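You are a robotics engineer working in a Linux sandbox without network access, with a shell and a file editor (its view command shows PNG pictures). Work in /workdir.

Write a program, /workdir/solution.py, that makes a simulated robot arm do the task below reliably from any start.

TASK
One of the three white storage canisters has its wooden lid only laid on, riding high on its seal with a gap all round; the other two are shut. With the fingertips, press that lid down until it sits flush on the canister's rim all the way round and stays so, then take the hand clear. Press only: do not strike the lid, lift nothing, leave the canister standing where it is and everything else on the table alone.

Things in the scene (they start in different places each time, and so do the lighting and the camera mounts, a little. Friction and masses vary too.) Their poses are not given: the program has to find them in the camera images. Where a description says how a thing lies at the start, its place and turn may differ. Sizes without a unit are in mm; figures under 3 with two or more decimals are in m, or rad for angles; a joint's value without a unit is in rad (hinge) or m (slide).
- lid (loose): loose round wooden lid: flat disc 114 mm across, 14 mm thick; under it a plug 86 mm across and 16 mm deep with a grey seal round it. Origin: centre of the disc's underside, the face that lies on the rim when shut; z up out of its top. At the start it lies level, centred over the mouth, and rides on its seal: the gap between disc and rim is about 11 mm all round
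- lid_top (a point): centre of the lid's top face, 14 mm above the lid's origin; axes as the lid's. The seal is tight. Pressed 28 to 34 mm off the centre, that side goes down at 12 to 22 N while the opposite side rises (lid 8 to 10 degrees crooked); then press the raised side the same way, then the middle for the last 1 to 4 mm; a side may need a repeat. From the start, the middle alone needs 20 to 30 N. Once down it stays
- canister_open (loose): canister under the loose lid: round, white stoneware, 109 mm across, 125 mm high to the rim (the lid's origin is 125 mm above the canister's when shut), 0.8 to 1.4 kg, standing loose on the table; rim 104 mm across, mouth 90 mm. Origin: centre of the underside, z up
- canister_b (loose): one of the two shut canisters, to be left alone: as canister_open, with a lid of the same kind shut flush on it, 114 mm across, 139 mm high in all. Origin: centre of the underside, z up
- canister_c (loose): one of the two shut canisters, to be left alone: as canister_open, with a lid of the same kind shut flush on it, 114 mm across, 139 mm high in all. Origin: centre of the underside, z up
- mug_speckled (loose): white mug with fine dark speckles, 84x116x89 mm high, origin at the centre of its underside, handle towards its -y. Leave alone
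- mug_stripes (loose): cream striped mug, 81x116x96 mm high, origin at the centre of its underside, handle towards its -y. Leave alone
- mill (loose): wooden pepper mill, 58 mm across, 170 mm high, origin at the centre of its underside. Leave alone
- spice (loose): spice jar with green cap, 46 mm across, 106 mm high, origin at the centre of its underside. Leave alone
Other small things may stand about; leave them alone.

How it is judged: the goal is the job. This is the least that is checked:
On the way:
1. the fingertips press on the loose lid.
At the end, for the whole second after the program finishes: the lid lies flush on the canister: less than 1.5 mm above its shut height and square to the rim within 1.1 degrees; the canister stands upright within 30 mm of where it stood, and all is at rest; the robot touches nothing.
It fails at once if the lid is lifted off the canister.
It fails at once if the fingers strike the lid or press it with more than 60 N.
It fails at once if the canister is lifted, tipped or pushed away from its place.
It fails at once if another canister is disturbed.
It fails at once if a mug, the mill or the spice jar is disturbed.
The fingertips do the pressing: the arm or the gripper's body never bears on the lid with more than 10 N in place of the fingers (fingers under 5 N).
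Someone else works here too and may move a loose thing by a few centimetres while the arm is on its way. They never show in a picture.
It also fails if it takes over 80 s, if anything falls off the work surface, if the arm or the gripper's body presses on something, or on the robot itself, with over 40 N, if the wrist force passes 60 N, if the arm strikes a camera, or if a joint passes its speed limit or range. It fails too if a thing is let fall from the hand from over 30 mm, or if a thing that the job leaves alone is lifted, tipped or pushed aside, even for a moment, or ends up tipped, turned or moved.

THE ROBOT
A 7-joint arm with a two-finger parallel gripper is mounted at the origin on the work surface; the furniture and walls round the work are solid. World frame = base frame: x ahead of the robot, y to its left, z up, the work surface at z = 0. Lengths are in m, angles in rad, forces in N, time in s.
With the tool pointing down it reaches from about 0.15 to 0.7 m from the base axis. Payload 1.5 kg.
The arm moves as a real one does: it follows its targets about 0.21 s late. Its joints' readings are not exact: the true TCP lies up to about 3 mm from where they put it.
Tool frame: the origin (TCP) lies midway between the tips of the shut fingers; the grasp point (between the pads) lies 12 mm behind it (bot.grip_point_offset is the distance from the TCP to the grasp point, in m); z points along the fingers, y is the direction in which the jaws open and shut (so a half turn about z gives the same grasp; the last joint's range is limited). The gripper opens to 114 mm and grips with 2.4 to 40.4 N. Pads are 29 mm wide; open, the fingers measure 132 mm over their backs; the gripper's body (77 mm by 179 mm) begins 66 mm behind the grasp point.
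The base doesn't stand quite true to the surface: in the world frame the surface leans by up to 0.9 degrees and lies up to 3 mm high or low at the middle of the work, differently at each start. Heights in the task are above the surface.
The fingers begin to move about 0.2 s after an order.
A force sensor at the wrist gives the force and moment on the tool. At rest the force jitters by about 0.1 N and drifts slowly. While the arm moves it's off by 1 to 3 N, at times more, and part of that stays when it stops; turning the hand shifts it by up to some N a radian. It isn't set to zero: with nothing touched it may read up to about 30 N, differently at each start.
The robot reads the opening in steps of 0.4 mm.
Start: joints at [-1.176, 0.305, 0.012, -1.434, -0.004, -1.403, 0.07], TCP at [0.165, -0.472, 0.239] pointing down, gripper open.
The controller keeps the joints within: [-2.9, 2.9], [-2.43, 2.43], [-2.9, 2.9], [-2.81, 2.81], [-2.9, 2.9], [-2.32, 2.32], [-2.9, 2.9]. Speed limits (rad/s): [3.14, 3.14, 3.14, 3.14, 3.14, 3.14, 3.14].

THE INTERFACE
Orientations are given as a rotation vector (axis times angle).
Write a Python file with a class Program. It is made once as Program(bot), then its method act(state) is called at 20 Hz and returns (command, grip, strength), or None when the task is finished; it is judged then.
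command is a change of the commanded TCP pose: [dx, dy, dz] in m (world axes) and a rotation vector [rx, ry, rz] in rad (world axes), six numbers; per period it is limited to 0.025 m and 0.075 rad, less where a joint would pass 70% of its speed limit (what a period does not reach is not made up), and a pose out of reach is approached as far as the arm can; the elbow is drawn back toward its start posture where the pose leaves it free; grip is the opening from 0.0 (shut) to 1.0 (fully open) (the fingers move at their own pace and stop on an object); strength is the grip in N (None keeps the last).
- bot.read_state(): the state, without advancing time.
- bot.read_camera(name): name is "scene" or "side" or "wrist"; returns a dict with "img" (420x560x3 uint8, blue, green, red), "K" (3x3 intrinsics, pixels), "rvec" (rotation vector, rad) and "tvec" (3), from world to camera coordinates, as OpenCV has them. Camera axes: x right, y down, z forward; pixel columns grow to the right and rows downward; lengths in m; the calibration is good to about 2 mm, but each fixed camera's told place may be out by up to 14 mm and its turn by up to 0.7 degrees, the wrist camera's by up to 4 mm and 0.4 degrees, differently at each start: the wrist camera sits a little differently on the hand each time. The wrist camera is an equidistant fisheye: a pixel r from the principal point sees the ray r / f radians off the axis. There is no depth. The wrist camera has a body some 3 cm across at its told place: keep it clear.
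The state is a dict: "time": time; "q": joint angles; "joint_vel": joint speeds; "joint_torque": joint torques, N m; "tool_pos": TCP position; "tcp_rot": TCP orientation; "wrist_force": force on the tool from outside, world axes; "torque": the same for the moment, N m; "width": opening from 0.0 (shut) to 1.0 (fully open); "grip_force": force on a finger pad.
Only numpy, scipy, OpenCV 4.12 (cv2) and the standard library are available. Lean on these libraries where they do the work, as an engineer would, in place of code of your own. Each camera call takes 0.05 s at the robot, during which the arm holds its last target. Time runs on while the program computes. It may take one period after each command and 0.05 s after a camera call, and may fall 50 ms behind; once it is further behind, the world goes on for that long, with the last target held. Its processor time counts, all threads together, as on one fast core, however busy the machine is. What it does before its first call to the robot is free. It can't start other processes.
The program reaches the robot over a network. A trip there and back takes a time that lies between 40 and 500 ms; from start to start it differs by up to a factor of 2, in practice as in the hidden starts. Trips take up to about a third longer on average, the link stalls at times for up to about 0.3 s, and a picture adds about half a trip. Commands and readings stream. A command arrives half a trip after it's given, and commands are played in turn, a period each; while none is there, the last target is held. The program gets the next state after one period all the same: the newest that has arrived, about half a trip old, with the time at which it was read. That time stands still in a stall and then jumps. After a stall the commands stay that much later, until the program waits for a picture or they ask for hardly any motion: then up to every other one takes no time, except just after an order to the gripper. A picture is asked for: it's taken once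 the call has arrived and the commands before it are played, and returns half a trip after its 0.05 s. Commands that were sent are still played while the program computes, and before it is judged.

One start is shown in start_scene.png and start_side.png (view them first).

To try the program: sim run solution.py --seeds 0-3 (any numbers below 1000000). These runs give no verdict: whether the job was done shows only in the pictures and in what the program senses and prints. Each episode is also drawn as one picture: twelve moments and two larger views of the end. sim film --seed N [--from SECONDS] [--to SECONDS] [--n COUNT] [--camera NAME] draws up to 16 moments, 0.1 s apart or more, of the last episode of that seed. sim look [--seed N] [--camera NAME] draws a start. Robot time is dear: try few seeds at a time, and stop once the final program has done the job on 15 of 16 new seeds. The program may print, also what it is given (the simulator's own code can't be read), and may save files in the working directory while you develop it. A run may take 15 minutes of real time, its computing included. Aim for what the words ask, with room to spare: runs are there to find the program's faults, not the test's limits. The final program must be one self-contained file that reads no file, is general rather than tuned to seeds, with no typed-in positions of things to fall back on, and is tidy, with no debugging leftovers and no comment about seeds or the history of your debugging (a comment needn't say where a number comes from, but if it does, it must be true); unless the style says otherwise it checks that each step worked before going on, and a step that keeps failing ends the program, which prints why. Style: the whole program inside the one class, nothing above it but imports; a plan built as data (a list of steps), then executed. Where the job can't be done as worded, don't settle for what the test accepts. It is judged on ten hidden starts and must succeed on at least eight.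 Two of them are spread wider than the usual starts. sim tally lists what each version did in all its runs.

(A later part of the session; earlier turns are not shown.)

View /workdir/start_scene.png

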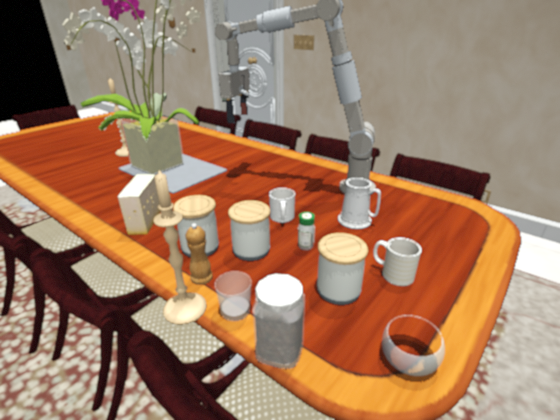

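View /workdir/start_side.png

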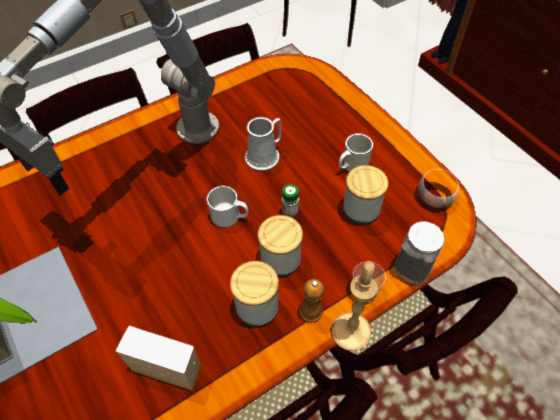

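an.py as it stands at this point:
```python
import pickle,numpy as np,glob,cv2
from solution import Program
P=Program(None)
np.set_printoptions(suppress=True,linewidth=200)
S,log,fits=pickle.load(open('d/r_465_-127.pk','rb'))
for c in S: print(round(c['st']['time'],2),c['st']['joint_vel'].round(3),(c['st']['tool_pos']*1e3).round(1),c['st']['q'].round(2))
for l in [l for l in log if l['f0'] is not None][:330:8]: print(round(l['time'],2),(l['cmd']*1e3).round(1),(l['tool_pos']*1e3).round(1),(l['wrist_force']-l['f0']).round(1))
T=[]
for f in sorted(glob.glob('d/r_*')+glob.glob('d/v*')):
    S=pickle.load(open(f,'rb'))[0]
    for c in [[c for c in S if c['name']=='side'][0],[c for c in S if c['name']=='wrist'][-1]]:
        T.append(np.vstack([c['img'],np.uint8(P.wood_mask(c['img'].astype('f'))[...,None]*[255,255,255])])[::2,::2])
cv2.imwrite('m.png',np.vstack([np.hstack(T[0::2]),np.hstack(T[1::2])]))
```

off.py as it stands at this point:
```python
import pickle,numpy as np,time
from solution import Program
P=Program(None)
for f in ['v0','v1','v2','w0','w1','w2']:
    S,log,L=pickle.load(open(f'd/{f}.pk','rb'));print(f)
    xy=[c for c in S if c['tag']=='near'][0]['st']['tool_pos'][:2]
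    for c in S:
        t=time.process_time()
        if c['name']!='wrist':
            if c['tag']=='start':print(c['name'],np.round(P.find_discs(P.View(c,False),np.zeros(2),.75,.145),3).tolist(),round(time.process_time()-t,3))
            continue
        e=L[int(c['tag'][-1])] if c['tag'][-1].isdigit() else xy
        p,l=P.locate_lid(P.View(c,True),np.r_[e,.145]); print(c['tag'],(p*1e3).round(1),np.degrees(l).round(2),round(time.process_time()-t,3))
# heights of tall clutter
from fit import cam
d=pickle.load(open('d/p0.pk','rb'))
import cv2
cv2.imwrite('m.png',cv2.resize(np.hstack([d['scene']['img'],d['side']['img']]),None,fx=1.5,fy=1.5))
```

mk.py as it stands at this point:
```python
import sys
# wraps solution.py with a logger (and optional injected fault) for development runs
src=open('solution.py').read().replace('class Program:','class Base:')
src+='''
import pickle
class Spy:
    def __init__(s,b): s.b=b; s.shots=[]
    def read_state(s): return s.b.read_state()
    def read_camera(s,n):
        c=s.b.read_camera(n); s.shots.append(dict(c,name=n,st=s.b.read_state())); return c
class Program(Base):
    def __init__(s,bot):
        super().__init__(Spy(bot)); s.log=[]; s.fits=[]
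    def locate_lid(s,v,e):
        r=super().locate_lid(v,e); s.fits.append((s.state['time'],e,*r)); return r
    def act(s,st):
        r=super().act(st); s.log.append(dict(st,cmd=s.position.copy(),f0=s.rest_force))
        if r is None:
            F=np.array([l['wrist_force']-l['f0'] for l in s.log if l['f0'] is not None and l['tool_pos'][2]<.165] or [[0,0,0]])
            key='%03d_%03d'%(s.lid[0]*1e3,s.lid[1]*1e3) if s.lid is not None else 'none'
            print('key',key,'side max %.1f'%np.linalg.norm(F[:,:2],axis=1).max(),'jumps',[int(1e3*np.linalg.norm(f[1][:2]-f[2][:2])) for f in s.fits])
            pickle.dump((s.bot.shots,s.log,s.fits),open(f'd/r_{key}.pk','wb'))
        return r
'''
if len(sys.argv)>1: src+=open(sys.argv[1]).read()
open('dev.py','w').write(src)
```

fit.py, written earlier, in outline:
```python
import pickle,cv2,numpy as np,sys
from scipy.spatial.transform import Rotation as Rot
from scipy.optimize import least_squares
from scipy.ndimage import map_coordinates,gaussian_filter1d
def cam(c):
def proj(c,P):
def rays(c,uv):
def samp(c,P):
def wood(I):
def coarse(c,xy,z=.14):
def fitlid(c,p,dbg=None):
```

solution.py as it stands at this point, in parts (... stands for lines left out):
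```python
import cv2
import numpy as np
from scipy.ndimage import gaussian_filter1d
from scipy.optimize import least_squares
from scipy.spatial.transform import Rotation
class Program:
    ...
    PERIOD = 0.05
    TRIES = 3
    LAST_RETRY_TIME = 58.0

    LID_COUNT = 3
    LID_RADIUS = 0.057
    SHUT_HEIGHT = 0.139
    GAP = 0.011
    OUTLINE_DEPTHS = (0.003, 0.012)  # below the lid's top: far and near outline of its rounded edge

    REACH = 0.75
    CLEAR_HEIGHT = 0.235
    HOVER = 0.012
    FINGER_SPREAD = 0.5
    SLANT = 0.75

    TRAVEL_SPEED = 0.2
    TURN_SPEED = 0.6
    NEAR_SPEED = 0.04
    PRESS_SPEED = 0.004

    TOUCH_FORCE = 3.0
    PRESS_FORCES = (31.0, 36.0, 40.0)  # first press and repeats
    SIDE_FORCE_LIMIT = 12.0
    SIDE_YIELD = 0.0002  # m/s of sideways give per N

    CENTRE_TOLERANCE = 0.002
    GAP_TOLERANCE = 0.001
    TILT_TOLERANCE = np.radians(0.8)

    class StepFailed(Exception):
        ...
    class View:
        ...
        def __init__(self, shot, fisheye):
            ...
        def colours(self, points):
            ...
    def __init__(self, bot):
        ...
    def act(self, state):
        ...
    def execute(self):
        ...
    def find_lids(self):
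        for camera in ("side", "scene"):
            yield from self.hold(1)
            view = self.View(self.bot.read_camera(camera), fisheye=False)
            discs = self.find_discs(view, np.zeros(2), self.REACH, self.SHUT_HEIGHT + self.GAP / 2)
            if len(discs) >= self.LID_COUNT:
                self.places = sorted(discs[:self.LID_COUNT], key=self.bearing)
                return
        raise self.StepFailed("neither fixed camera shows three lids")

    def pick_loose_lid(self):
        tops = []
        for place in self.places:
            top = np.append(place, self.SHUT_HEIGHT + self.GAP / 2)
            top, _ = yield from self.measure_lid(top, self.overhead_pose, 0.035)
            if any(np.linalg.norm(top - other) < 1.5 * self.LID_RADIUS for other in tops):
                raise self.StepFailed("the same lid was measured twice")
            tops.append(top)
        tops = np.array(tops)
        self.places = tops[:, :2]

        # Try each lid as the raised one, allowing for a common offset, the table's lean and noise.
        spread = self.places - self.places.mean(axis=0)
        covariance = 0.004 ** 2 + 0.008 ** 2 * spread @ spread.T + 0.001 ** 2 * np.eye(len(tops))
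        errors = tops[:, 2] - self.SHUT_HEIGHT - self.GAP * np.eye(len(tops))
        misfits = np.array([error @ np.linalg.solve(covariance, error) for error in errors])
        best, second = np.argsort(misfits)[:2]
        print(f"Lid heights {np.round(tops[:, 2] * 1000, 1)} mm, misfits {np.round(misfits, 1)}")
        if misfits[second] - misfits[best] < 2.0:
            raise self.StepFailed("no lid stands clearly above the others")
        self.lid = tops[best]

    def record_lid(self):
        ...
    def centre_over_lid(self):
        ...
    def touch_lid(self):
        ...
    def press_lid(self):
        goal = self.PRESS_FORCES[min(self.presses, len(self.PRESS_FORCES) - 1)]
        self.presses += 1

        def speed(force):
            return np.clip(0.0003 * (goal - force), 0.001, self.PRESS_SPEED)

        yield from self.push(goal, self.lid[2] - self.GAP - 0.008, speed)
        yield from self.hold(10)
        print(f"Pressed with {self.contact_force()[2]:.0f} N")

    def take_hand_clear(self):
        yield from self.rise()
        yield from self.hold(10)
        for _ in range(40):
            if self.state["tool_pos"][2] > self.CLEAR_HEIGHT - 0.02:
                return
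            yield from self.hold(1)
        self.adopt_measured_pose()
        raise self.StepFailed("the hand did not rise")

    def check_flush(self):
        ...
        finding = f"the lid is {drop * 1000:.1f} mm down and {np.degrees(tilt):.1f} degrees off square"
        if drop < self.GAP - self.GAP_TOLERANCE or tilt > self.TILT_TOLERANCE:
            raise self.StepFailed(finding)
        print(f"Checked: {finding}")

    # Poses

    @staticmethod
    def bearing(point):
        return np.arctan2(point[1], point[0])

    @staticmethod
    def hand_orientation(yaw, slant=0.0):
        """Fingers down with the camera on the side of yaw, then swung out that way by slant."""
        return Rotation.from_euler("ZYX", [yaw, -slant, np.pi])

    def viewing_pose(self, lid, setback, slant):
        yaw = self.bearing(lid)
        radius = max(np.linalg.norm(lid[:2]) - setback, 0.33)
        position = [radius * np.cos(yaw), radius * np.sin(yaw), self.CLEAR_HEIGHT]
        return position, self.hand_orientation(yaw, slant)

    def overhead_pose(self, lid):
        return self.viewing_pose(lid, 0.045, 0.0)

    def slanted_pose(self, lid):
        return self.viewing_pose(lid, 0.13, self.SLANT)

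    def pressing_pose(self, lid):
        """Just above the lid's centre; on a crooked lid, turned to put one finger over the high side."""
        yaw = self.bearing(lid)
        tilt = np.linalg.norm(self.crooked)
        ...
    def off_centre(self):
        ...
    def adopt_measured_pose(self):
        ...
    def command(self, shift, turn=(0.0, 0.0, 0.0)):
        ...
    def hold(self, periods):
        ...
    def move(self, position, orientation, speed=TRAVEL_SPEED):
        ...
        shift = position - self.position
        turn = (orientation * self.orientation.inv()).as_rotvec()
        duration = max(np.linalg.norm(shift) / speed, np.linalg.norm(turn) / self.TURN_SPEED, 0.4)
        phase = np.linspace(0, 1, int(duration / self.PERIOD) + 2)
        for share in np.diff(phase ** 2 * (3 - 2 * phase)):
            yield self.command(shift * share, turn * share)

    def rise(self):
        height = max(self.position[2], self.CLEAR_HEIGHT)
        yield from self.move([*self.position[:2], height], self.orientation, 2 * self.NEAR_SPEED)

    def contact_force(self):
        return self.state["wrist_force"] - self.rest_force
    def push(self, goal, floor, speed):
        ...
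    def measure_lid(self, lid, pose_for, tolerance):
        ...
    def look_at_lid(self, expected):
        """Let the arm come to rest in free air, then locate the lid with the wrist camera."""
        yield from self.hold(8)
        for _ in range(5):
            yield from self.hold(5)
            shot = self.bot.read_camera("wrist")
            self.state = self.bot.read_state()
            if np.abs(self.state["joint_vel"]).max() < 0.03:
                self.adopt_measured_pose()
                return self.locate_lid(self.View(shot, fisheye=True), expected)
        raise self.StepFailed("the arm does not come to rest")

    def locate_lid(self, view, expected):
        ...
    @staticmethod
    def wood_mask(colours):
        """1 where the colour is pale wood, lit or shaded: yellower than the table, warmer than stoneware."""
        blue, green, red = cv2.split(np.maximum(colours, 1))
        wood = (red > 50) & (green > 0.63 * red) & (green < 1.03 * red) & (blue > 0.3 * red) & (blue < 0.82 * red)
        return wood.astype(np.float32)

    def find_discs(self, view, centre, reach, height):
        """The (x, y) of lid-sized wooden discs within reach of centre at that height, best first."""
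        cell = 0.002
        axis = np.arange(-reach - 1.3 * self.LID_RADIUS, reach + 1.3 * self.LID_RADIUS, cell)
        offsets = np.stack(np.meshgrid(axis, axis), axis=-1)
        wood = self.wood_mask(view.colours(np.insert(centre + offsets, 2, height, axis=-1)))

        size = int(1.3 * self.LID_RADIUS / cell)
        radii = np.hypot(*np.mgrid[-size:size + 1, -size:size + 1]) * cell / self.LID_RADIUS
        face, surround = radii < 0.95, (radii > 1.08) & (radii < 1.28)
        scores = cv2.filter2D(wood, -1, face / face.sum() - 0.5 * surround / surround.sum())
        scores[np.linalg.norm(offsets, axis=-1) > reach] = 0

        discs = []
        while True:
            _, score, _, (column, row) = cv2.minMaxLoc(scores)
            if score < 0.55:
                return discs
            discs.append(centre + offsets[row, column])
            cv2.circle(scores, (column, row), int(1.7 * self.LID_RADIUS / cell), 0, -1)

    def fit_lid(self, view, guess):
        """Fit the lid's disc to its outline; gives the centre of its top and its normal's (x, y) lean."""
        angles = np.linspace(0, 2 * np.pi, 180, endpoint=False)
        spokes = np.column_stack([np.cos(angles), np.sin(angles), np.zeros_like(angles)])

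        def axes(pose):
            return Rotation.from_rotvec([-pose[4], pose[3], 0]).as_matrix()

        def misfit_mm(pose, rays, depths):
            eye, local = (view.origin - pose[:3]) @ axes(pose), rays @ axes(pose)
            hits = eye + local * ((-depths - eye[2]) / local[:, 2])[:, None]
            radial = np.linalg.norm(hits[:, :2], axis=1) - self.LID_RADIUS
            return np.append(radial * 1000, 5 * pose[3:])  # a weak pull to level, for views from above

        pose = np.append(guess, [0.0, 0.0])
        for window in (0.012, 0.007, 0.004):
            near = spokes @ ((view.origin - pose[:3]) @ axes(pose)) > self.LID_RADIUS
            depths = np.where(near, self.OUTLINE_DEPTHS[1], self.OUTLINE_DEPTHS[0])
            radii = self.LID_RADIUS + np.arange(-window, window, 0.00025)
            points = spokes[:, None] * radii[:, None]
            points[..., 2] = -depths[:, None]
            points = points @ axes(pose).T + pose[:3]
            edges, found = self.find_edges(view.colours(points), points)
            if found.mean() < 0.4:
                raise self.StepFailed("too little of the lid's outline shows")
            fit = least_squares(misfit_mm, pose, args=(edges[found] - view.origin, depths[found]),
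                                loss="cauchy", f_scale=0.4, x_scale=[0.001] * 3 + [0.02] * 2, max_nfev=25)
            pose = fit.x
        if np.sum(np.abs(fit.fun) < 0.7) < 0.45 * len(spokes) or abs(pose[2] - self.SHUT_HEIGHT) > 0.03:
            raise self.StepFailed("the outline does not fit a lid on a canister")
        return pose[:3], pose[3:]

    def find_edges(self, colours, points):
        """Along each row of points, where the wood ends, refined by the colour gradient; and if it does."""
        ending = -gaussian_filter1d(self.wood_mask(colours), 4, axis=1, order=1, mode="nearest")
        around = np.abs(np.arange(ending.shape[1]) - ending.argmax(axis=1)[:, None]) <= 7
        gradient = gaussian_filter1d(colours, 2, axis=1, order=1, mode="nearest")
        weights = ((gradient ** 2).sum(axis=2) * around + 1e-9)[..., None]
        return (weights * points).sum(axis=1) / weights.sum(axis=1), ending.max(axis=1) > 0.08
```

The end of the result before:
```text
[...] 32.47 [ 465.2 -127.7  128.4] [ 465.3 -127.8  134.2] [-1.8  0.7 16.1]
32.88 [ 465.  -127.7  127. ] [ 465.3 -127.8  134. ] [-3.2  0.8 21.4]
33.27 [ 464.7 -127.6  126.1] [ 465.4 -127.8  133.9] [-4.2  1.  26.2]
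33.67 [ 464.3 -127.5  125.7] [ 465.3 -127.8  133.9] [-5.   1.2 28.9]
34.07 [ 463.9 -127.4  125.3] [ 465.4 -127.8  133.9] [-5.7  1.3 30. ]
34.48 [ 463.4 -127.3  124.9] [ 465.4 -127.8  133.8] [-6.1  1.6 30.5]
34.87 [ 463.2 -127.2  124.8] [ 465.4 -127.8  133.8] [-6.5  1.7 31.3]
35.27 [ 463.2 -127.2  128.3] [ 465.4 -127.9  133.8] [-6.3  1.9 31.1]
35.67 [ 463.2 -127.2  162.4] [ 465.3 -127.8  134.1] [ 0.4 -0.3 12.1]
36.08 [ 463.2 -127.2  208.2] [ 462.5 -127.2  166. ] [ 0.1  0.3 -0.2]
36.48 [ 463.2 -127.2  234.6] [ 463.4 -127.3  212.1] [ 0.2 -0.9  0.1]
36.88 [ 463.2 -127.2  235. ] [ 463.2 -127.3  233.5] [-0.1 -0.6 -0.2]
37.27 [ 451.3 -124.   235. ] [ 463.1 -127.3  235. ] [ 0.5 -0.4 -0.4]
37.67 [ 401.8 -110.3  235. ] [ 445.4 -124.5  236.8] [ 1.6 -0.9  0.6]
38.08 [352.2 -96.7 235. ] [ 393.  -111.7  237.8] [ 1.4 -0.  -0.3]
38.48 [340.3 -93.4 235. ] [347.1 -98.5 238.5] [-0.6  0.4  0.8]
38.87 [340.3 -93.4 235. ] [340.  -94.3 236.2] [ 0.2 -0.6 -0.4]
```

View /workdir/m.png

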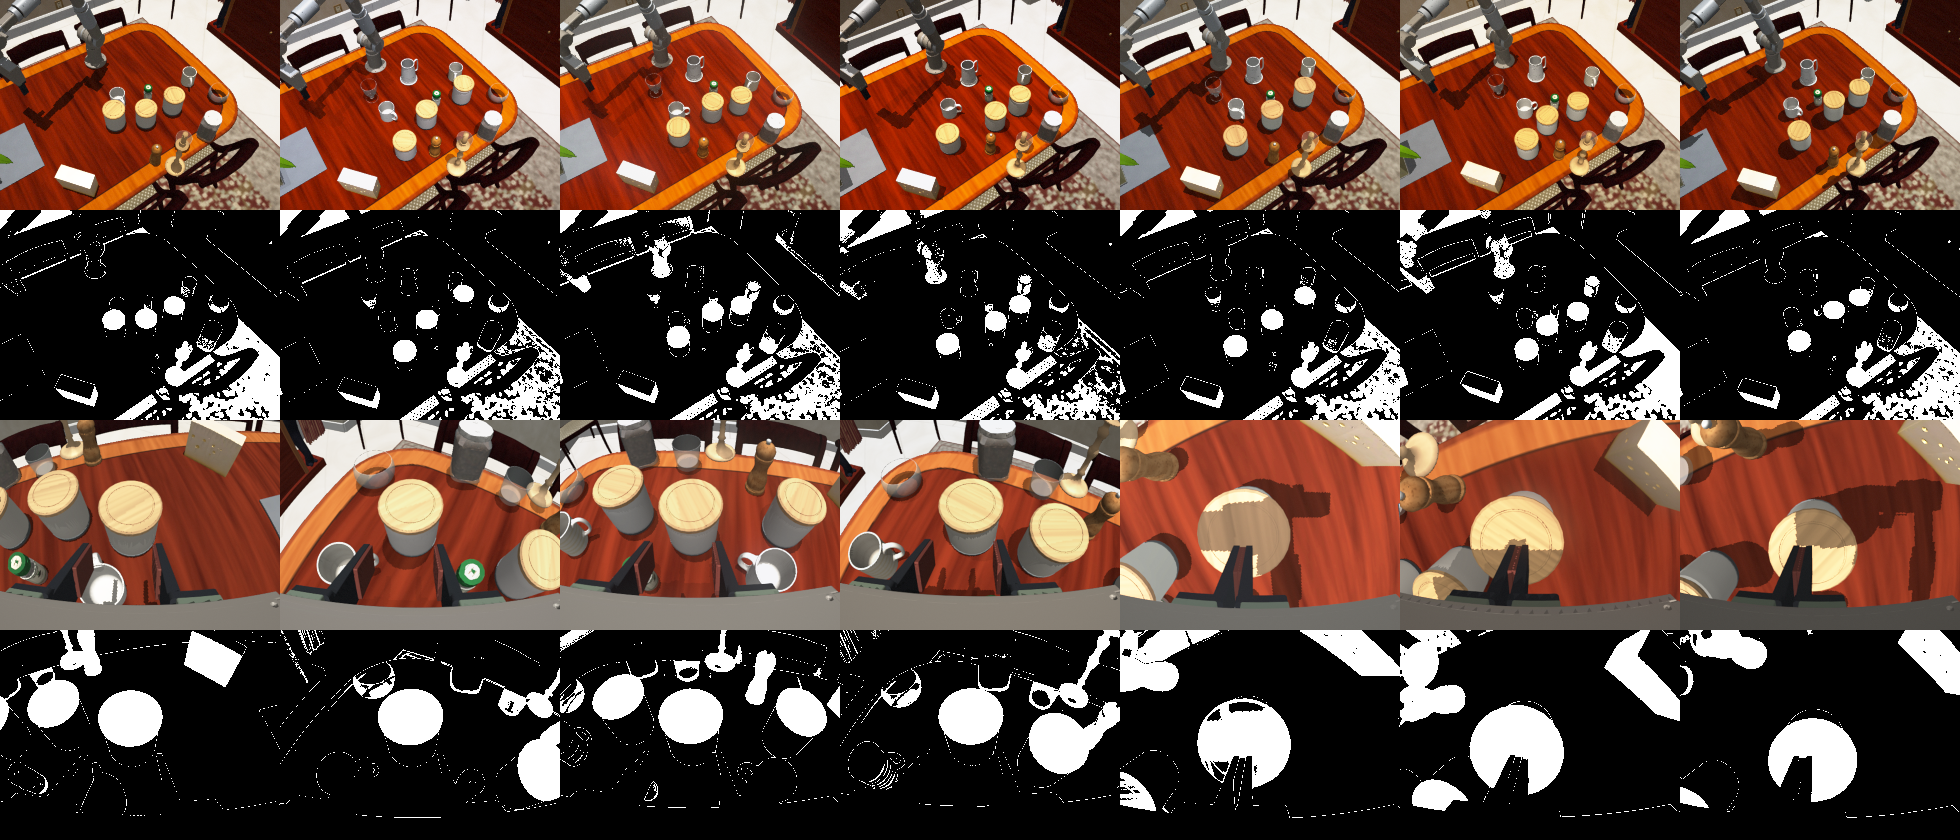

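```bash
cd /workdir; python3 - <<'E'
s=open('solution.py').read()
def rep(a,b):
    global s
    assert s.count(a)==1,a
    s=s.replace(a,b)
rep('''        yield from self.hold(8)
        for _ in range(5):
            yield from self.hold(5)
            shot = self.bot.read_camera("wrist")
            self.state = self.bot.read_state()
            if np.abs(self.state["joint_vel"]).max() < 0.03:
                self.adopt_measured_pose()
                return self.locate_lid(self.View(shot, fisheye=True), expected)
        raise self.StepFailed("the arm does not come to rest")
''','''        yield from self.settle()
        view = self.View(self.bot.read_camera("wrist"), fisheye=True)
        self.state = self.bot.read_state()
        self.adopt_measured_pose()
        return self.locate_lid(view, expected)
''')
rep('''    def rise(self):''','''    def settle(self):
        """Wait out the link's and the arm's lag, then until fresh readings show the TCP still."""
        yield from self.hold(10)
        for _ in range(20):
            before = self.state
            yield from self.hold(3)
            moved = np.linalg.norm(self.state["tool_pos"] - before["tool_pos"])
            if moved < 0.005 * (self.state["time"] - before["time"]):
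                return
        raise self.StepFailed("the arm does not come to rest")

    def rise(self):''')
rep('''        yield from self.hold(10)
        for _ in range(40):
            if self.state["tool_pos"][2] > self.CLEAR_HEIGHT - 0.02:
                return
            yield from self.hold(1)
        self.adopt_measured_pose()
        raise self.StepFailed("the hand did not rise")
''','''        yield from self.settle()
        if self.state["tool_pos"][2] < self.CLEAR_HEIGHT - 0.02:
            self.adopt_measured_pose()
            raise self.StepFailed("the hand did not rise")
''')
rep('''self.SHUT_HEIGHT + self.GAP / 2)
            if len''','''self.SHUT_HEIGHT + self.GAP / 2)
            discs = [disc for disc in discs if disc[0] > self.BASE_CLEARANCE]
            if len''')
rep('''    REACH = 0.75
''','''    REACH = 0.75
    BASE_CLEARANCE = 0.25  # lids are sought at least this far ahead of the base
''')
rep("SIDE_YIELD = 0.0002","SIDE_YIELD = 0.0004")
rep('''        wood = (red > 50) & (green > 0.63 * red) & (green < 1.03 * red) & (blue > 0.3 * red) & (blue < 0.82 * red)
''','''        most_blue = np.where(red > 245, 0.95, 0.8) * red  # overexposed wood looks paler
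        wood = (red > 50) & (green > 0.63 * red) & (green < 1.03 * red) & (blue > 0.25 * red) & (blue < most_blue)
''')
open('solution.py','w').write(s)
E
for s in $(seq 20 43); do p=$(sim look --seed $s --camera side | sed 's/picture: //'); cp $p d/side_$s.png; done
cat > an.py <<'E'
import pickle,numpy as np,glob,cv2
from solution import Program
P=Program(None)
c=pickle.load(open('d/p0.pk','rb'))['side']
mm=cv2.minMaxLoc; sc=[]
def spy(a):
    r=mm(a); sc.append(r[1]); return r
cv2.minMaxLoc=spy
T=[]
for f in sorted(glob.glob('d/side_*')):
    im=cv2.imread(f); sc.clear(); v=P.View(dict(c,img=im),False)
    D=P.find_discs(v,np.zeros(2),.75,.1445)
    print(f,[(d.round(2).tolist(),round(s,2)) for d,s in zip(D,sc) if d[0]>.25], v.colours(np.array([[[*D[0],.1445]]]))[0,0].round())
    T.append(im[60:400:1,140:500][::1,::1])
cv2.imwrite('m.png',cv2.resize(np.vstack([np.hstack(T[i:i+6]) for i in range(0,24,6)]),None,fx=.8,fy=.8,interpolation=cv2.INTER_AREA))
for f in sorted(glob.glob('d/r_*')):
    S,log,fits=pickle.load(open(f,'rb'))
    for t,e,p,l in fits[::3]:
        c=min([c for c in S if c['name']=='wrist'],key=lambda c:abs(c['st']['time']-t))
        g=np.mgrid[.0:.035:.002,-.02:.02:.002].transpose(1,2,0); I=P.View(c,True).colours(p+np.insert(g,2,0,-1)).reshape(-1,3)
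        print(f,np.percentile(I[:,0]/I[:,2],[3,97]).round(2),np.percentile(I[:,1]/I[:,2],[3,97]).round(2),np.percentile(I[:,2],[3,97]).round())
E
python3 an.py
```

View /workdir/m.png

```text
d/side_20.png [([0.57, -0.08], 1.0), ([0.54, -0.23], 0.99), ([0.5, 0.21], 0.98), ([0.75, 0.04], 0.58)] [116. 194. 238.]
d/side_21.png [([0.59, -0.22], 0.99), ([0.64, 0.13], 0.99), ([0.57, 0.01], 0.97)] [119. 199. 242.]
d/side_22.png [([0.43, -0.11], 0.87), ([0.57, 0.08], 0.84), ([0.59, -0.2], 0.82)] [149. 233. 248.]
d/side_23.png [([0.6, -0.22], 0.89), ([0.57, 0.05], 0.85), ([0.63, 0.17], 0.82), ([0.55, 0.5], 0.68), ([0.37, 0.5], 0.67), ([0.58, 0.25], 0.64), ([0.48, 0.57], 0.64)] [ 98. 190. 235.]
d/side_24.png [([0.45, 0.04], 1.0), ([0.55, 0.19], 0.99), ([0.59, -0.24], 0.99)] [148. 238. 246.]
d/side_25.png [([0.55, -0.21], 0.98), ([0.61, 0.08], 0.98), ([0.52, -0.04], 0.91), ([0.45, 0.52], 0.56)] [130. 213. 250.]
d/side_26.png [([0.58, -0.28], 1.0), ([0.57, -0.07], 0.99), ([0.54, 0.16], 0.99)] [136. 229. 251.]
d/side_27.png [([0.6, -0.19], 0.99), ([0.55, 0.17], 0.99), ([0.5, -0.0], 0.98)] [111. 193. 235.]
d/side_28.png [([0.55, -0.32], 1.0), ([0.59, 0.22], 0.99), ([0.59, -0.0], 0.99)] [116. 194. 231.]
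d/side_29.png [([0.56, -0.09], 0.99), ([0.51, -0.22], 0.99), ([0.53, 0.18], 0.99), ([0.59, -0.46], 0.65)] [113. 189. 238.]
d/side_30.png [([0.59, -0.16], 0.99), ([0.56, 0.02], 0.99), ([0.44, 0.3], 0.97)] [ 95. 170. 213.]
d/side_31.png [([0.59, -0.27], 0.99), ([0.59, -0.05], 0.99), ([0.64, 0.12], 0.99)] [112. 208. 242.]
d/side_32.png [([0.56, -0.2], 0.99), ([0.57, 0.19], 0.99), ([0.56, 0.06], 0.94), ([0.75, 0.05], 0.56)] [135. 223. 247.]
d/side_33.png [([0.55, 0.02], 0.99), ([0.52, -0.18], 0.99), ([0.52, 0.26], 0.98)] [140. 226. 249.]
d/side_34.png [([0.59, -0.1], 0.97), ([0.54, -0.22], 0.96), ([0.56, 0.22], 0.93)] [139. 227. 248.]
d/side_35.png [([0.54, -0.26], 0.99), ([0.38, -0.07], 0.99), ([0.46, 0.11], 0.99), ([0.48, 0.5], 0.73), ([0.31, 0.5], 0.7), ([0.41, 0.57], 0.6)] [112. 192. 236.]
d/side_36.png [([0.52, -0.29], 0.99), ([0.52, 0.14], 0.97), ([0.49, -0.07], 0.95)] [121. 213. 247.]
d/side_37.png [([0.49, -0.25], 0.98), ([0.56, -0.11], 0.98), ([0.51, 0.19], 0.94)] [131. 219. 248.]
d/side_38.png [([0.66, 0.0], 0.99), ([0.6, -0.2], 0.99), ([0.57, 0.21], 0.99)] [153. 239. 251.]
d/side_39.png [([0.48, -0.09], 0.98), ([0.54, 0.19], 0.94), ([0.58, 0.06], 0.92)] [115. 198. 241.]
d/side_40.png [([0.47, -0.16], 0.99), ([0.53, -0.01], 0.99), ([0.55, 0.21], 0.97)] [115. 189. 234.]
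d/side_41.png [([0.54, -0.25], 0.99), ([0.56, -0.0], 0.98), ([0.5, 0.15], 0.98)] [109. 191. 237.]
d/side_42.png [([0.63, -0.03], 0.99), ([0.55, -0.16], 0.99), ([0.57, 0.19], 0.98)] [127. 228. 250.]
d/side_43.png [([0.54, -0.24], 0.99), ([0.54, -0.06], 0.98), ([0.5, 0.23], 0.91)] [131. 233. 249.]
d/r_465_-127.pk [0.58 0.73] [0.8  0.95] [122. 254.]
d/r_465_-127.pk [0.62 0.66] [0.86 0.9 ] [240. 249.]
d/r_465_-127.pk [0.59 0.6 ] [0.81 0.82] [126. 141.]
d/r_527_276.pk [0.72 0.81] [0.95 1.  ] [247. 248.]
d/r_527_276.pk [0.66 0.75] [0.9  0.98] [246. 246.]
d/r_527_276.pk [0.58 0.73] [0.8  0.96] [171. 248.]
d/r_530_049.pk [0.62 0.71] [0.87 0.94] [245. 252.]
d/r_530_049.pk [0.61 0.68] [0.86 0.92] [243. 252.]
d/r_530_049.pk [0.56 0.66] [0.78 0.9 ] [161. 251.]
d/r_573_216.pk [0.64 0.77] [0.89 0.98] [248. 251.]
d/r_573_216.pk [0.62 0.69] [0.89 0.95] [244. 245.]
d/r_573_216.pk [0.57 0.58] [0.81 0.82] [147. 198.]
```

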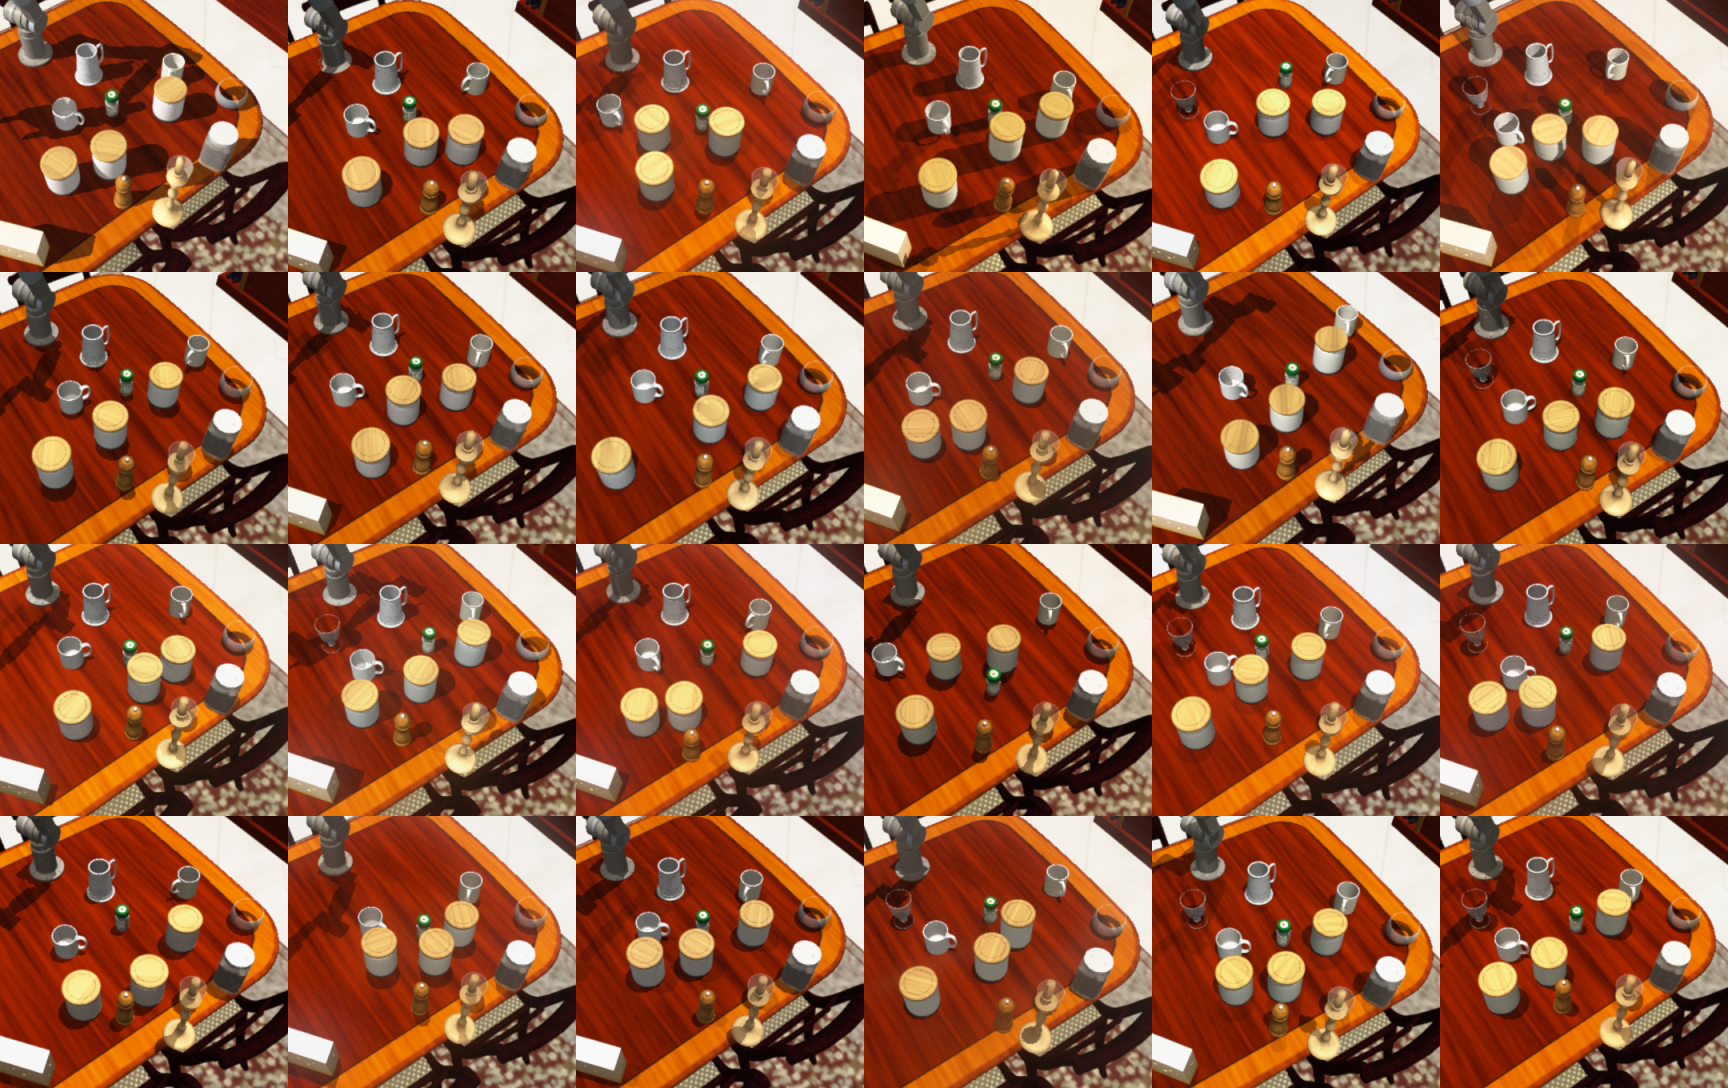

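```bash
cd /workdir; python3 - <<'E'
s=open('solution.py').read()
def rep(a,b):
    global s
    assert s.count(a)==1,a
    s=s.replace(a,b)
i=s.index("    @staticmethod\n    def wood_mask"); j=s.index("    def find_discs")
s=s[:i]+'''    @staticmethod
    def wood_mask(colours, palest):
        """True for wood, lit or shaded: yellower than the table, and with blue / red under palest."""
        blue, green, red = np.moveaxis(colours, -1, 0)
        yellow = (red > 50) & (green > 0.63 * red) & (green < 1.05 * red)
        return yellow & (blue > 0.25 * red) & (blue < palest * red)

    def palest_wood(self, view, face_points):
        """The blue / red limit that parts this lid from the stoneware in this light."""
        colours = view.colours(face_points)
        wood = colours[self.wood_mask(colours, self.PALEST_LIMITS[-1])]
        if len(wood) == 0:
            raise self.StepFailed("the lid's face does not show")
        return np.percentile(wood[:, 0] / wood[:, 2], 95) + 0.07

'''+s[j:]
rep('''        wood = self.wood_mask(view.colours(np.insert(centre + offsets, 2, height, axis=-1)))
''','''        colours = view.colours(np.insert(centre + offsets, 2, height, axis=-1))
''')
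rep('''        scores = cv2.filter2D(wood, -1, face / face.sum() - 0.5 * surround / surround.sum())
''','''        template = face / face.sum() - 0.5 * surround / surround.sum()
        masks = [self.wood_mask(colours, palest).astype(np.float32) for palest in self.PALEST_LIMITS]
        scores = np.max([cv2.filter2D(mask, -1, template) for mask in masks], axis=0)
''')
rep('''        pose = np.append(guess, [0.0, 0.0])
''','''        pose = np.append(guess, [0.0, 0.0])
        palest = self.palest_wood(view, guess + 0.65 * self.LID_RADIUS * spokes[None])
''')
rep("self.find_edges(view.colours(points), points)","self.find_edges(view.colours(points), points, palest)")
rep("def find_edges(self, colours, points):","def find_edges(self, colours, points, palest):")
rep('''        ending = -gaussian_filter1d(self.wood_mask(colours), 4,''','''        wood = self.wood_mask(colours, palest).astype(float)
        ending = -gaussian_filter1d(wood, 4,''')
rep('''
    REACH = 0.75
''','''    PALEST_LIMITS = (0.65, 0.78, 0.92)  # blue / red of the wood, from warm light to overexposure

    REACH = 0.75
''')
open('solution.py','w').write(s)
E
python3 an.py | head -24 | cut -c1-190; python3 off.py | grep -v scene| tail -26; python3 mk.py;  sim run dev.py --seeds 22-23;sim run dev.py --seeds 35-35; sim run dev.py --seeds 38-38
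```

```text
d/side_20.png [([0.57, -0.08], 1.0), ([0.5, 0.21], 1.0), ([0.54, -0.23], 1.0), ([0.75, 0.04], 0.59)] [117. 197. 238.]
d/side_21.png [([0.64, 0.13], 1.0), ([0.59, -0.22], 1.0), ([0.57, 0.01], 0.99), ([0.49, 0.3], 0.63)] [121. 199. 242.]
d/side_22.png [([0.43, -0.11], 0.99), ([0.58, -0.19], 0.97), ([0.57, 0.08], 0.96), ([0.33, 0.04], 0.81), ([0.32, -0.2], 0.65), ([0.48, 0.29], 0.65), ([0.64, 0.01], 0.58)] [147. 232. 248.]
d/side_23.png [([0.6, -0.22], 1.0), ([0.59, 0.23], 0.99), ([0.57, 0.05], 0.99), ([0.33, 0.06], 0.8), ([0.42, -0.11], 0.72), ([0.26, 0.12], 0.72), ([0.53, 0.31], 0.69), ([0.46, 0.5], 0.68), (
d/side_24.png [([0.45, 0.04], 1.0), ([0.55, 0.19], 0.99), ([0.59, -0.24], 0.99), ([0.44, 0.32], 0.58)] [148. 238. 246.]
d/side_25.png [([0.61, 0.08], 1.0), ([0.55, -0.21], 0.99), ([0.52, -0.04], 0.99), ([0.41, 0.31], 0.67), ([0.44, -0.15], 0.58)] [132. 214. 250.]
d/side_26.png [([0.58, -0.28], 1.0), ([0.57, -0.07], 1.0), ([0.54, 0.16], 1.0), ([0.5, 0.32], 0.64)] [136. 229. 251.]
d/side_27.png [([0.6, -0.19], 1.0), ([0.49, -0.01], 1.0), ([0.55, 0.17], 0.99), ([0.49, 0.31], 0.63)] [112. 194. 236.]
d/side_28.png [([0.59, 0.22], 1.0), ([0.55, -0.32], 1.0), ([0.59, -0.0], 0.99)] [114. 192. 230.]
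d/side_29.png [([0.53, 0.18], 1.0), ([0.51, -0.22], 1.0), ([0.55, -0.09], 1.0), ([0.47, 0.35], 0.7), ([0.28, 0.07], 0.68), ([0.39, -0.15], 0.67), ([0.59, 0.11], 0.61)] [107. 186. 236.]
d/side_30.png [([0.59, -0.17], 1.0), ([0.56, 0.02], 0.99), ([0.44, 0.3], 0.99), ([0.38, 0.41], 0.59)] [ 90. 162. 208.]
d/side_31.png [([0.6, -0.27], 1.0), ([0.58, -0.05], 1.0), ([0.64, 0.12], 1.0), ([0.49, 0.28], 0.64)] [116. 210. 243.]
d/side_32.png [([0.56, 0.19], 1.0), ([0.56, -0.2], 1.0), ([0.56, 0.06], 0.99), ([0.39, 0.34], 0.62), ([0.75, 0.05], 0.56)] [143. 229. 248.]
d/side_33.png [([0.52, -0.18], 1.0), ([0.52, 0.26], 0.99), ([0.55, 0.02], 0.99), ([0.42, 0.33], 0.56)] [136. 222. 248.]
d/side_34.png [([0.59, -0.1], 1.0), ([0.53, -0.22], 1.0), ([0.56, 0.22], 0.99), ([0.28, 0.07], 0.78), ([0.45, 0.31], 0.65), ([0.62, 0.15], 0.6), ([0.39, -0.1], 0.58)] [139. 227. 248.]
d/side_35.png [([0.38, -0.07], 1.0), ([0.46, 0.11], 1.0), ([0.54, -0.26], 1.0), ([0.43, 0.34], 0.69), ([0.31, -0.24], 0.63), ([0.53, 0.05], 0.62)] [114. 198. 240.]
d/side_36.png [([0.52, -0.29], 1.0), ([0.52, 0.14], 0.99), ([0.49, -0.07], 0.99), ([0.47, 0.27], 0.63), ([0.59, 0.07], 0.63), ([0.43, -0.14], 0.55)] [121. 213. 247.]
d/side_37.png [([0.55, -0.11], 0.99), ([0.49, -0.25], 0.99), ([0.51, 0.19], 0.99), ([0.58, 0.13], 0.66), ([0.42, 0.3], 0.66), ([0.45, -0.13], 0.57)] [128. 216. 246.]
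d/side_38.png [([0.66, 0.0], 1.0), ([0.6, -0.19], 1.0), ([0.57, 0.21], 1.0), ([0.46, 0.31], 0.68), ([0.63, 0.14], 0.58)] [153. 239. 251.]
d/side_39.png [([0.48, -0.09], 0.99), ([0.54, 0.19], 0.99), ([0.58, 0.06], 0.98), ([0.45, 0.3], 0.65), ([0.38, -0.07], 0.58)] [114. 195. 240.]
d/side_40.png [([0.55, 0.21], 1.0), ([0.47, -0.16], 1.0), ([0.53, -0.01], 1.0), ([0.43, 0.29], 0.63)] [118. 196. 236.]
d/side_41.png [([0.54, -0.25], 1.0), ([0.56, -0.0], 0.99), ([0.5, 0.15], 0.99), ([0.44, 0.36], 0.68), ([0.43, -0.12], 0.6)] [106. 186. 234.]
d/side_42.png [([0.63, -0.03], 1.0), ([0.55, -0.17], 1.0), ([0.57, 0.19], 0.99), ([0.51, 0.31], 0.61)] [129. 231. 250.]
d/side_43.png [([0.54, -0.24], 0.99), ([0.54, -0.06], 0.99), ([0.5, 0.23], 0.99), ([0.29, 0.06], 0.8), ([0.56, 0.16], 0.65), ([0.45, 0.34], 0.65), ([0.45, -0.14], 0.65)] [131. 233. 249.]
side [[0.572, -0.212], [0.546, 0.016], [0.518, 0.25], [0.124, -0.044], [-0.508, 0.032], [-0.458, 0.114], [-0.492, -0.346], [-0.098, 0.046], [-0.494, -0.146], [-0.576, -0.05], [-0.588, -0.358], [0.408, 0.366], [-0.018, -0.454], [-0.368, -0.442], [0.022, -0.002], [-0.678, -0.32]] 0.148
top0 [ 570.9 -210.7  139.3] [-0.08 -1.1 ] 0.024
top1 [546.3  16.4 141.4] [-0.19 -1.08] 0.023
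top2 [525.4 242.4 154.1] [-0.04 -0.39] 0.024
oblA [526.4 242.9 150.3] [ 0.49 -0.8 ] 0.026
near [525.6 241.9 154.5] [ 0.11 -0.8 ] 0.025
down [525.6 242.1 143.2] [-0.39 -0.56] 0.027
oblB [526.2 242.9 139. ] [ 0.45 -0.82] 0.027
w1
side [[0.594, -0.158], [0.554, 0.25], [0.544, 0.086], [0.158, -0.044], [-0.43, -0.344], [-0.698, -0.256], [-0.058, 0.044], [-0.432, -0.142], [-0.54, -0.028], [-0.428, 0.142], [-0.442, 0.02], [0.022, -0.448], [0.514, 0.344], [-0.616, -0.306], [0.062, -0.004]] 0.151
top0 [ 564.3 -161.1  134.1] [-0.11 -1.72] 0.027
top1 [521.2  80.8 148.2] [-0.44 -0.67] 0.024
top2 [528.1 248.4 138.5] [-0.34 -1.42] 0.024
oblA [524.3  81.  143.4] [-0.06 -0.78] 0.024
near [521.   81.  148.6] [-0.99 -0.31] 0.024
down [520.9  81.2 137.3] [-1.21  0.09] 0.025
oblB [524.2  81.3 132. ] [-0.25 -0.72] 0.026
w2
side [[0.596, 0.14], [0.644, -0.192], [0.582, -0.038], [0.136, -0.048], [0.322, 0.056], [-0.362, 0.198], [-0.49, 0.008], [-0.618, -0.396], [-0.434, 0.086], [-0.5, -0.138], [-0.492, -0.364], [-0.284, 0.302], [-0.27, -0.482], [0.494, 0.312], [-0.366, -0.018], [-0.086, 0.042], [0.07, 0.744], [-0.172, 0.418], [-0.37, -0.46], [0.244, 0.112], [-0.36, -0.168], [-0.364, -0.364], [0.486, -0.108], [-0.008, -0.47], [-0.368, -0.266], [0.042, -0.012], [-0.686, -0.302], [-0.564, -0.066]] 0.147
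top0 [ 636.8 -180.3  146.9] [ 1.   -0.17] 0.025
top1 [570.4 -24.8 136.7] [ 0.83 -0.72] 0.024
top2 [581.5 157.5 136.1] [ 1.31 -0.23] 0.025
oblA [ 638.1 -181.7  143. ] [ 0.61 -0.01] 0.024
near [ 636.6 -180.4  147.5] [0.18 0.14] 0.025
down [ 636.7 -180.8  136.1] [0.16 0.04] 0.024
oblB [ 637.7 -181.7  132.1] [ 0.8  -0.09] 0.025
seed 22: ran (35.6 s, 0.18 s of it while the program computed)
  peaks (forces smoothed over 0.04 s; joint_speed as a share of its limit): {'wrist_N': 31.18, 'joint_speed': 0.4}
  printed:
    Lid heights [134.9 135.9 145.1] mm, misfits [72.2 77.9  1.7]
    Pressed with 31 N
    Checked: the lid is 10.8 mm down and 0.3 degrees off square
    Done: the lid is flush and the hand is clear.
    key 561_095 side max 5.0 jumps [5, 5, 10, 2, 3, 0, 0, 2]
seed 23: ran (36.9 s, 0.27 s of it while the program computed)
  peaks (forces smoothed over 0.04 s; joint_speed as a share of its limit): {'wrist_N': 31.34, 'joint_speed': 0.37}
  printed:
    Lid heights [145.1 153.4 140.7] mm, misfits [161.9   2.1 209.2]
    Pressed with 31 N
    Checked: the lid is 11.4 mm down and 0.6 degrees off square
    Done: the lid is flush and the hand is clear.
    key 557_053 side max 6.7 jumps [14, 15, 14, 0, 0, 0, 0, 2]
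seed 22 drawn, picture: /workdir/pics/film_16_22.png
seed 23 drawn, picture: /workdir/pics/film_16_23.png
2 run
seed 35: ran (32.08 s, 0.26 s of it while the program computed)
  peaks (forces smoothed over 0.04 s; joint_speed as a share of its limit): {'wrist_N': 31.07, 'joint_speed': 0.36}
  printed:
    Lid heights [132.7 135.1 147.2] mm, misfits [ 59.4 135.3   2.3]
    Pressed with 31 N
    Checked: the lid is 11.5 mm down and 0.2 degrees off square
    Done: the lid is flush and the hand is clear.
    key 491_122 side max 5.6 jumps [6, 12, 4, 4, 4, 0, 0, 3]
seed 35 drawn, picture: /workdir/pics/film_17_35.png
1 run
seed 38: ran (38.2 s, 0.25 s of it while the program computed)
  peaks (forces smoothed over 0.04 s; joint_speed as a share of its limit): {'wrist_N': 31.28, 'joint_speed': 0.47}
  printed:
    Lid heights [141.2 151.2 137.1] mm, misfits [167.    1.8 167.4]
    Pressed with 31 N
    Checked: the lid is 12.0 mm down and 0.8 degrees off square
    Done: the lid is flush and the hand is clear.
    key 664_-03 side max 4.5 jumps [11, 10, 14, 1, 1, 0, 0, 2]
seed 38 drawn, picture: /workdir/pics/film_18_38.png
1 run
```

```bash
cd /workdir; cat > an2.py <<'E'
import pickle,numpy as np,glob,cv2,sys
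from solution import Program
from fit import proj
np.set_printoptions(suppress=True,linewidth=200)
class Q(Program):
    def find_edges(s,*a):
        s.e=super().find_edges(*a); return s.e
P=Q(None);T=[]
for k in sys.argv[1:]:
    S,log,fits=pickle.load(open(f'd/r_{k}.pk','rb')); W=[c for c in S if c['name']=='wrist']
    for c,(t,e,p,l) in list(zip(W,fits))[3:]:
        p,l=P.locate_lid(P.View(c,True),e); print(k,round(t,1),(p*1e3).round(1),np.degrees(l).round(2),P.e[1].mean().round(2))
    for i in (3,-1):
        c=W[i];p,l=P.locate_lid(P.View(c,True),fits[i][1])
        im=cv2.resize(c['img'],None,fx=5,fy=5,interpolation=cv2.INTER_CUBIC)
        for u in proj(c,P.e[0][P.e[1]]): cv2.circle(im,tuple((u*5+2).astype(int)),1,(255,0,0),-1)
        u,v=(proj(c,p)*5).astype(int);T.append(im[v-320:v+380,u-400:u+400])
cv2.imwrite('m.png',np.vstack([np.hstack(T[i:i+2]) for i in range(0,len(T),2)]))
E
python3 an2.py 664_-03 557_053
```

View /workdir/m.png

```text
664_-03 11.6 [667.4  -4.  147.8] [-0.07  0.39] 0.7
664_-03 13.9 [666.6  -2.6 151.2] [-0.22  0.6 ] 0.87
664_-03 16.6 [666.   -2.9 151.4] [-1.15  0.64] 0.84
664_-03 20.9 [666.3  -2.9 150.6] [-0.26 -0.18] 0.77
664_-03 36.8 [664.   -3.9 135.8] [-0.84  0.34] 0.77
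557_053 12.1 [559.1  53.6 150.1] [ 0.19 -0.01] 0.97
557_053 14.6 [559.6  54.3 154.4] [-0.43 -0.31] 0.94
557_053 17.2 [559.8  54.3 154.7] [-0.71  0.05] 0.83
557_053 21.7 [559.8  54.3 154.4] [-0.54 -0.33] 0.83
557_053 35.5 [557.8  53.3 138.7] [-0.38 -0.12] 0.98
```

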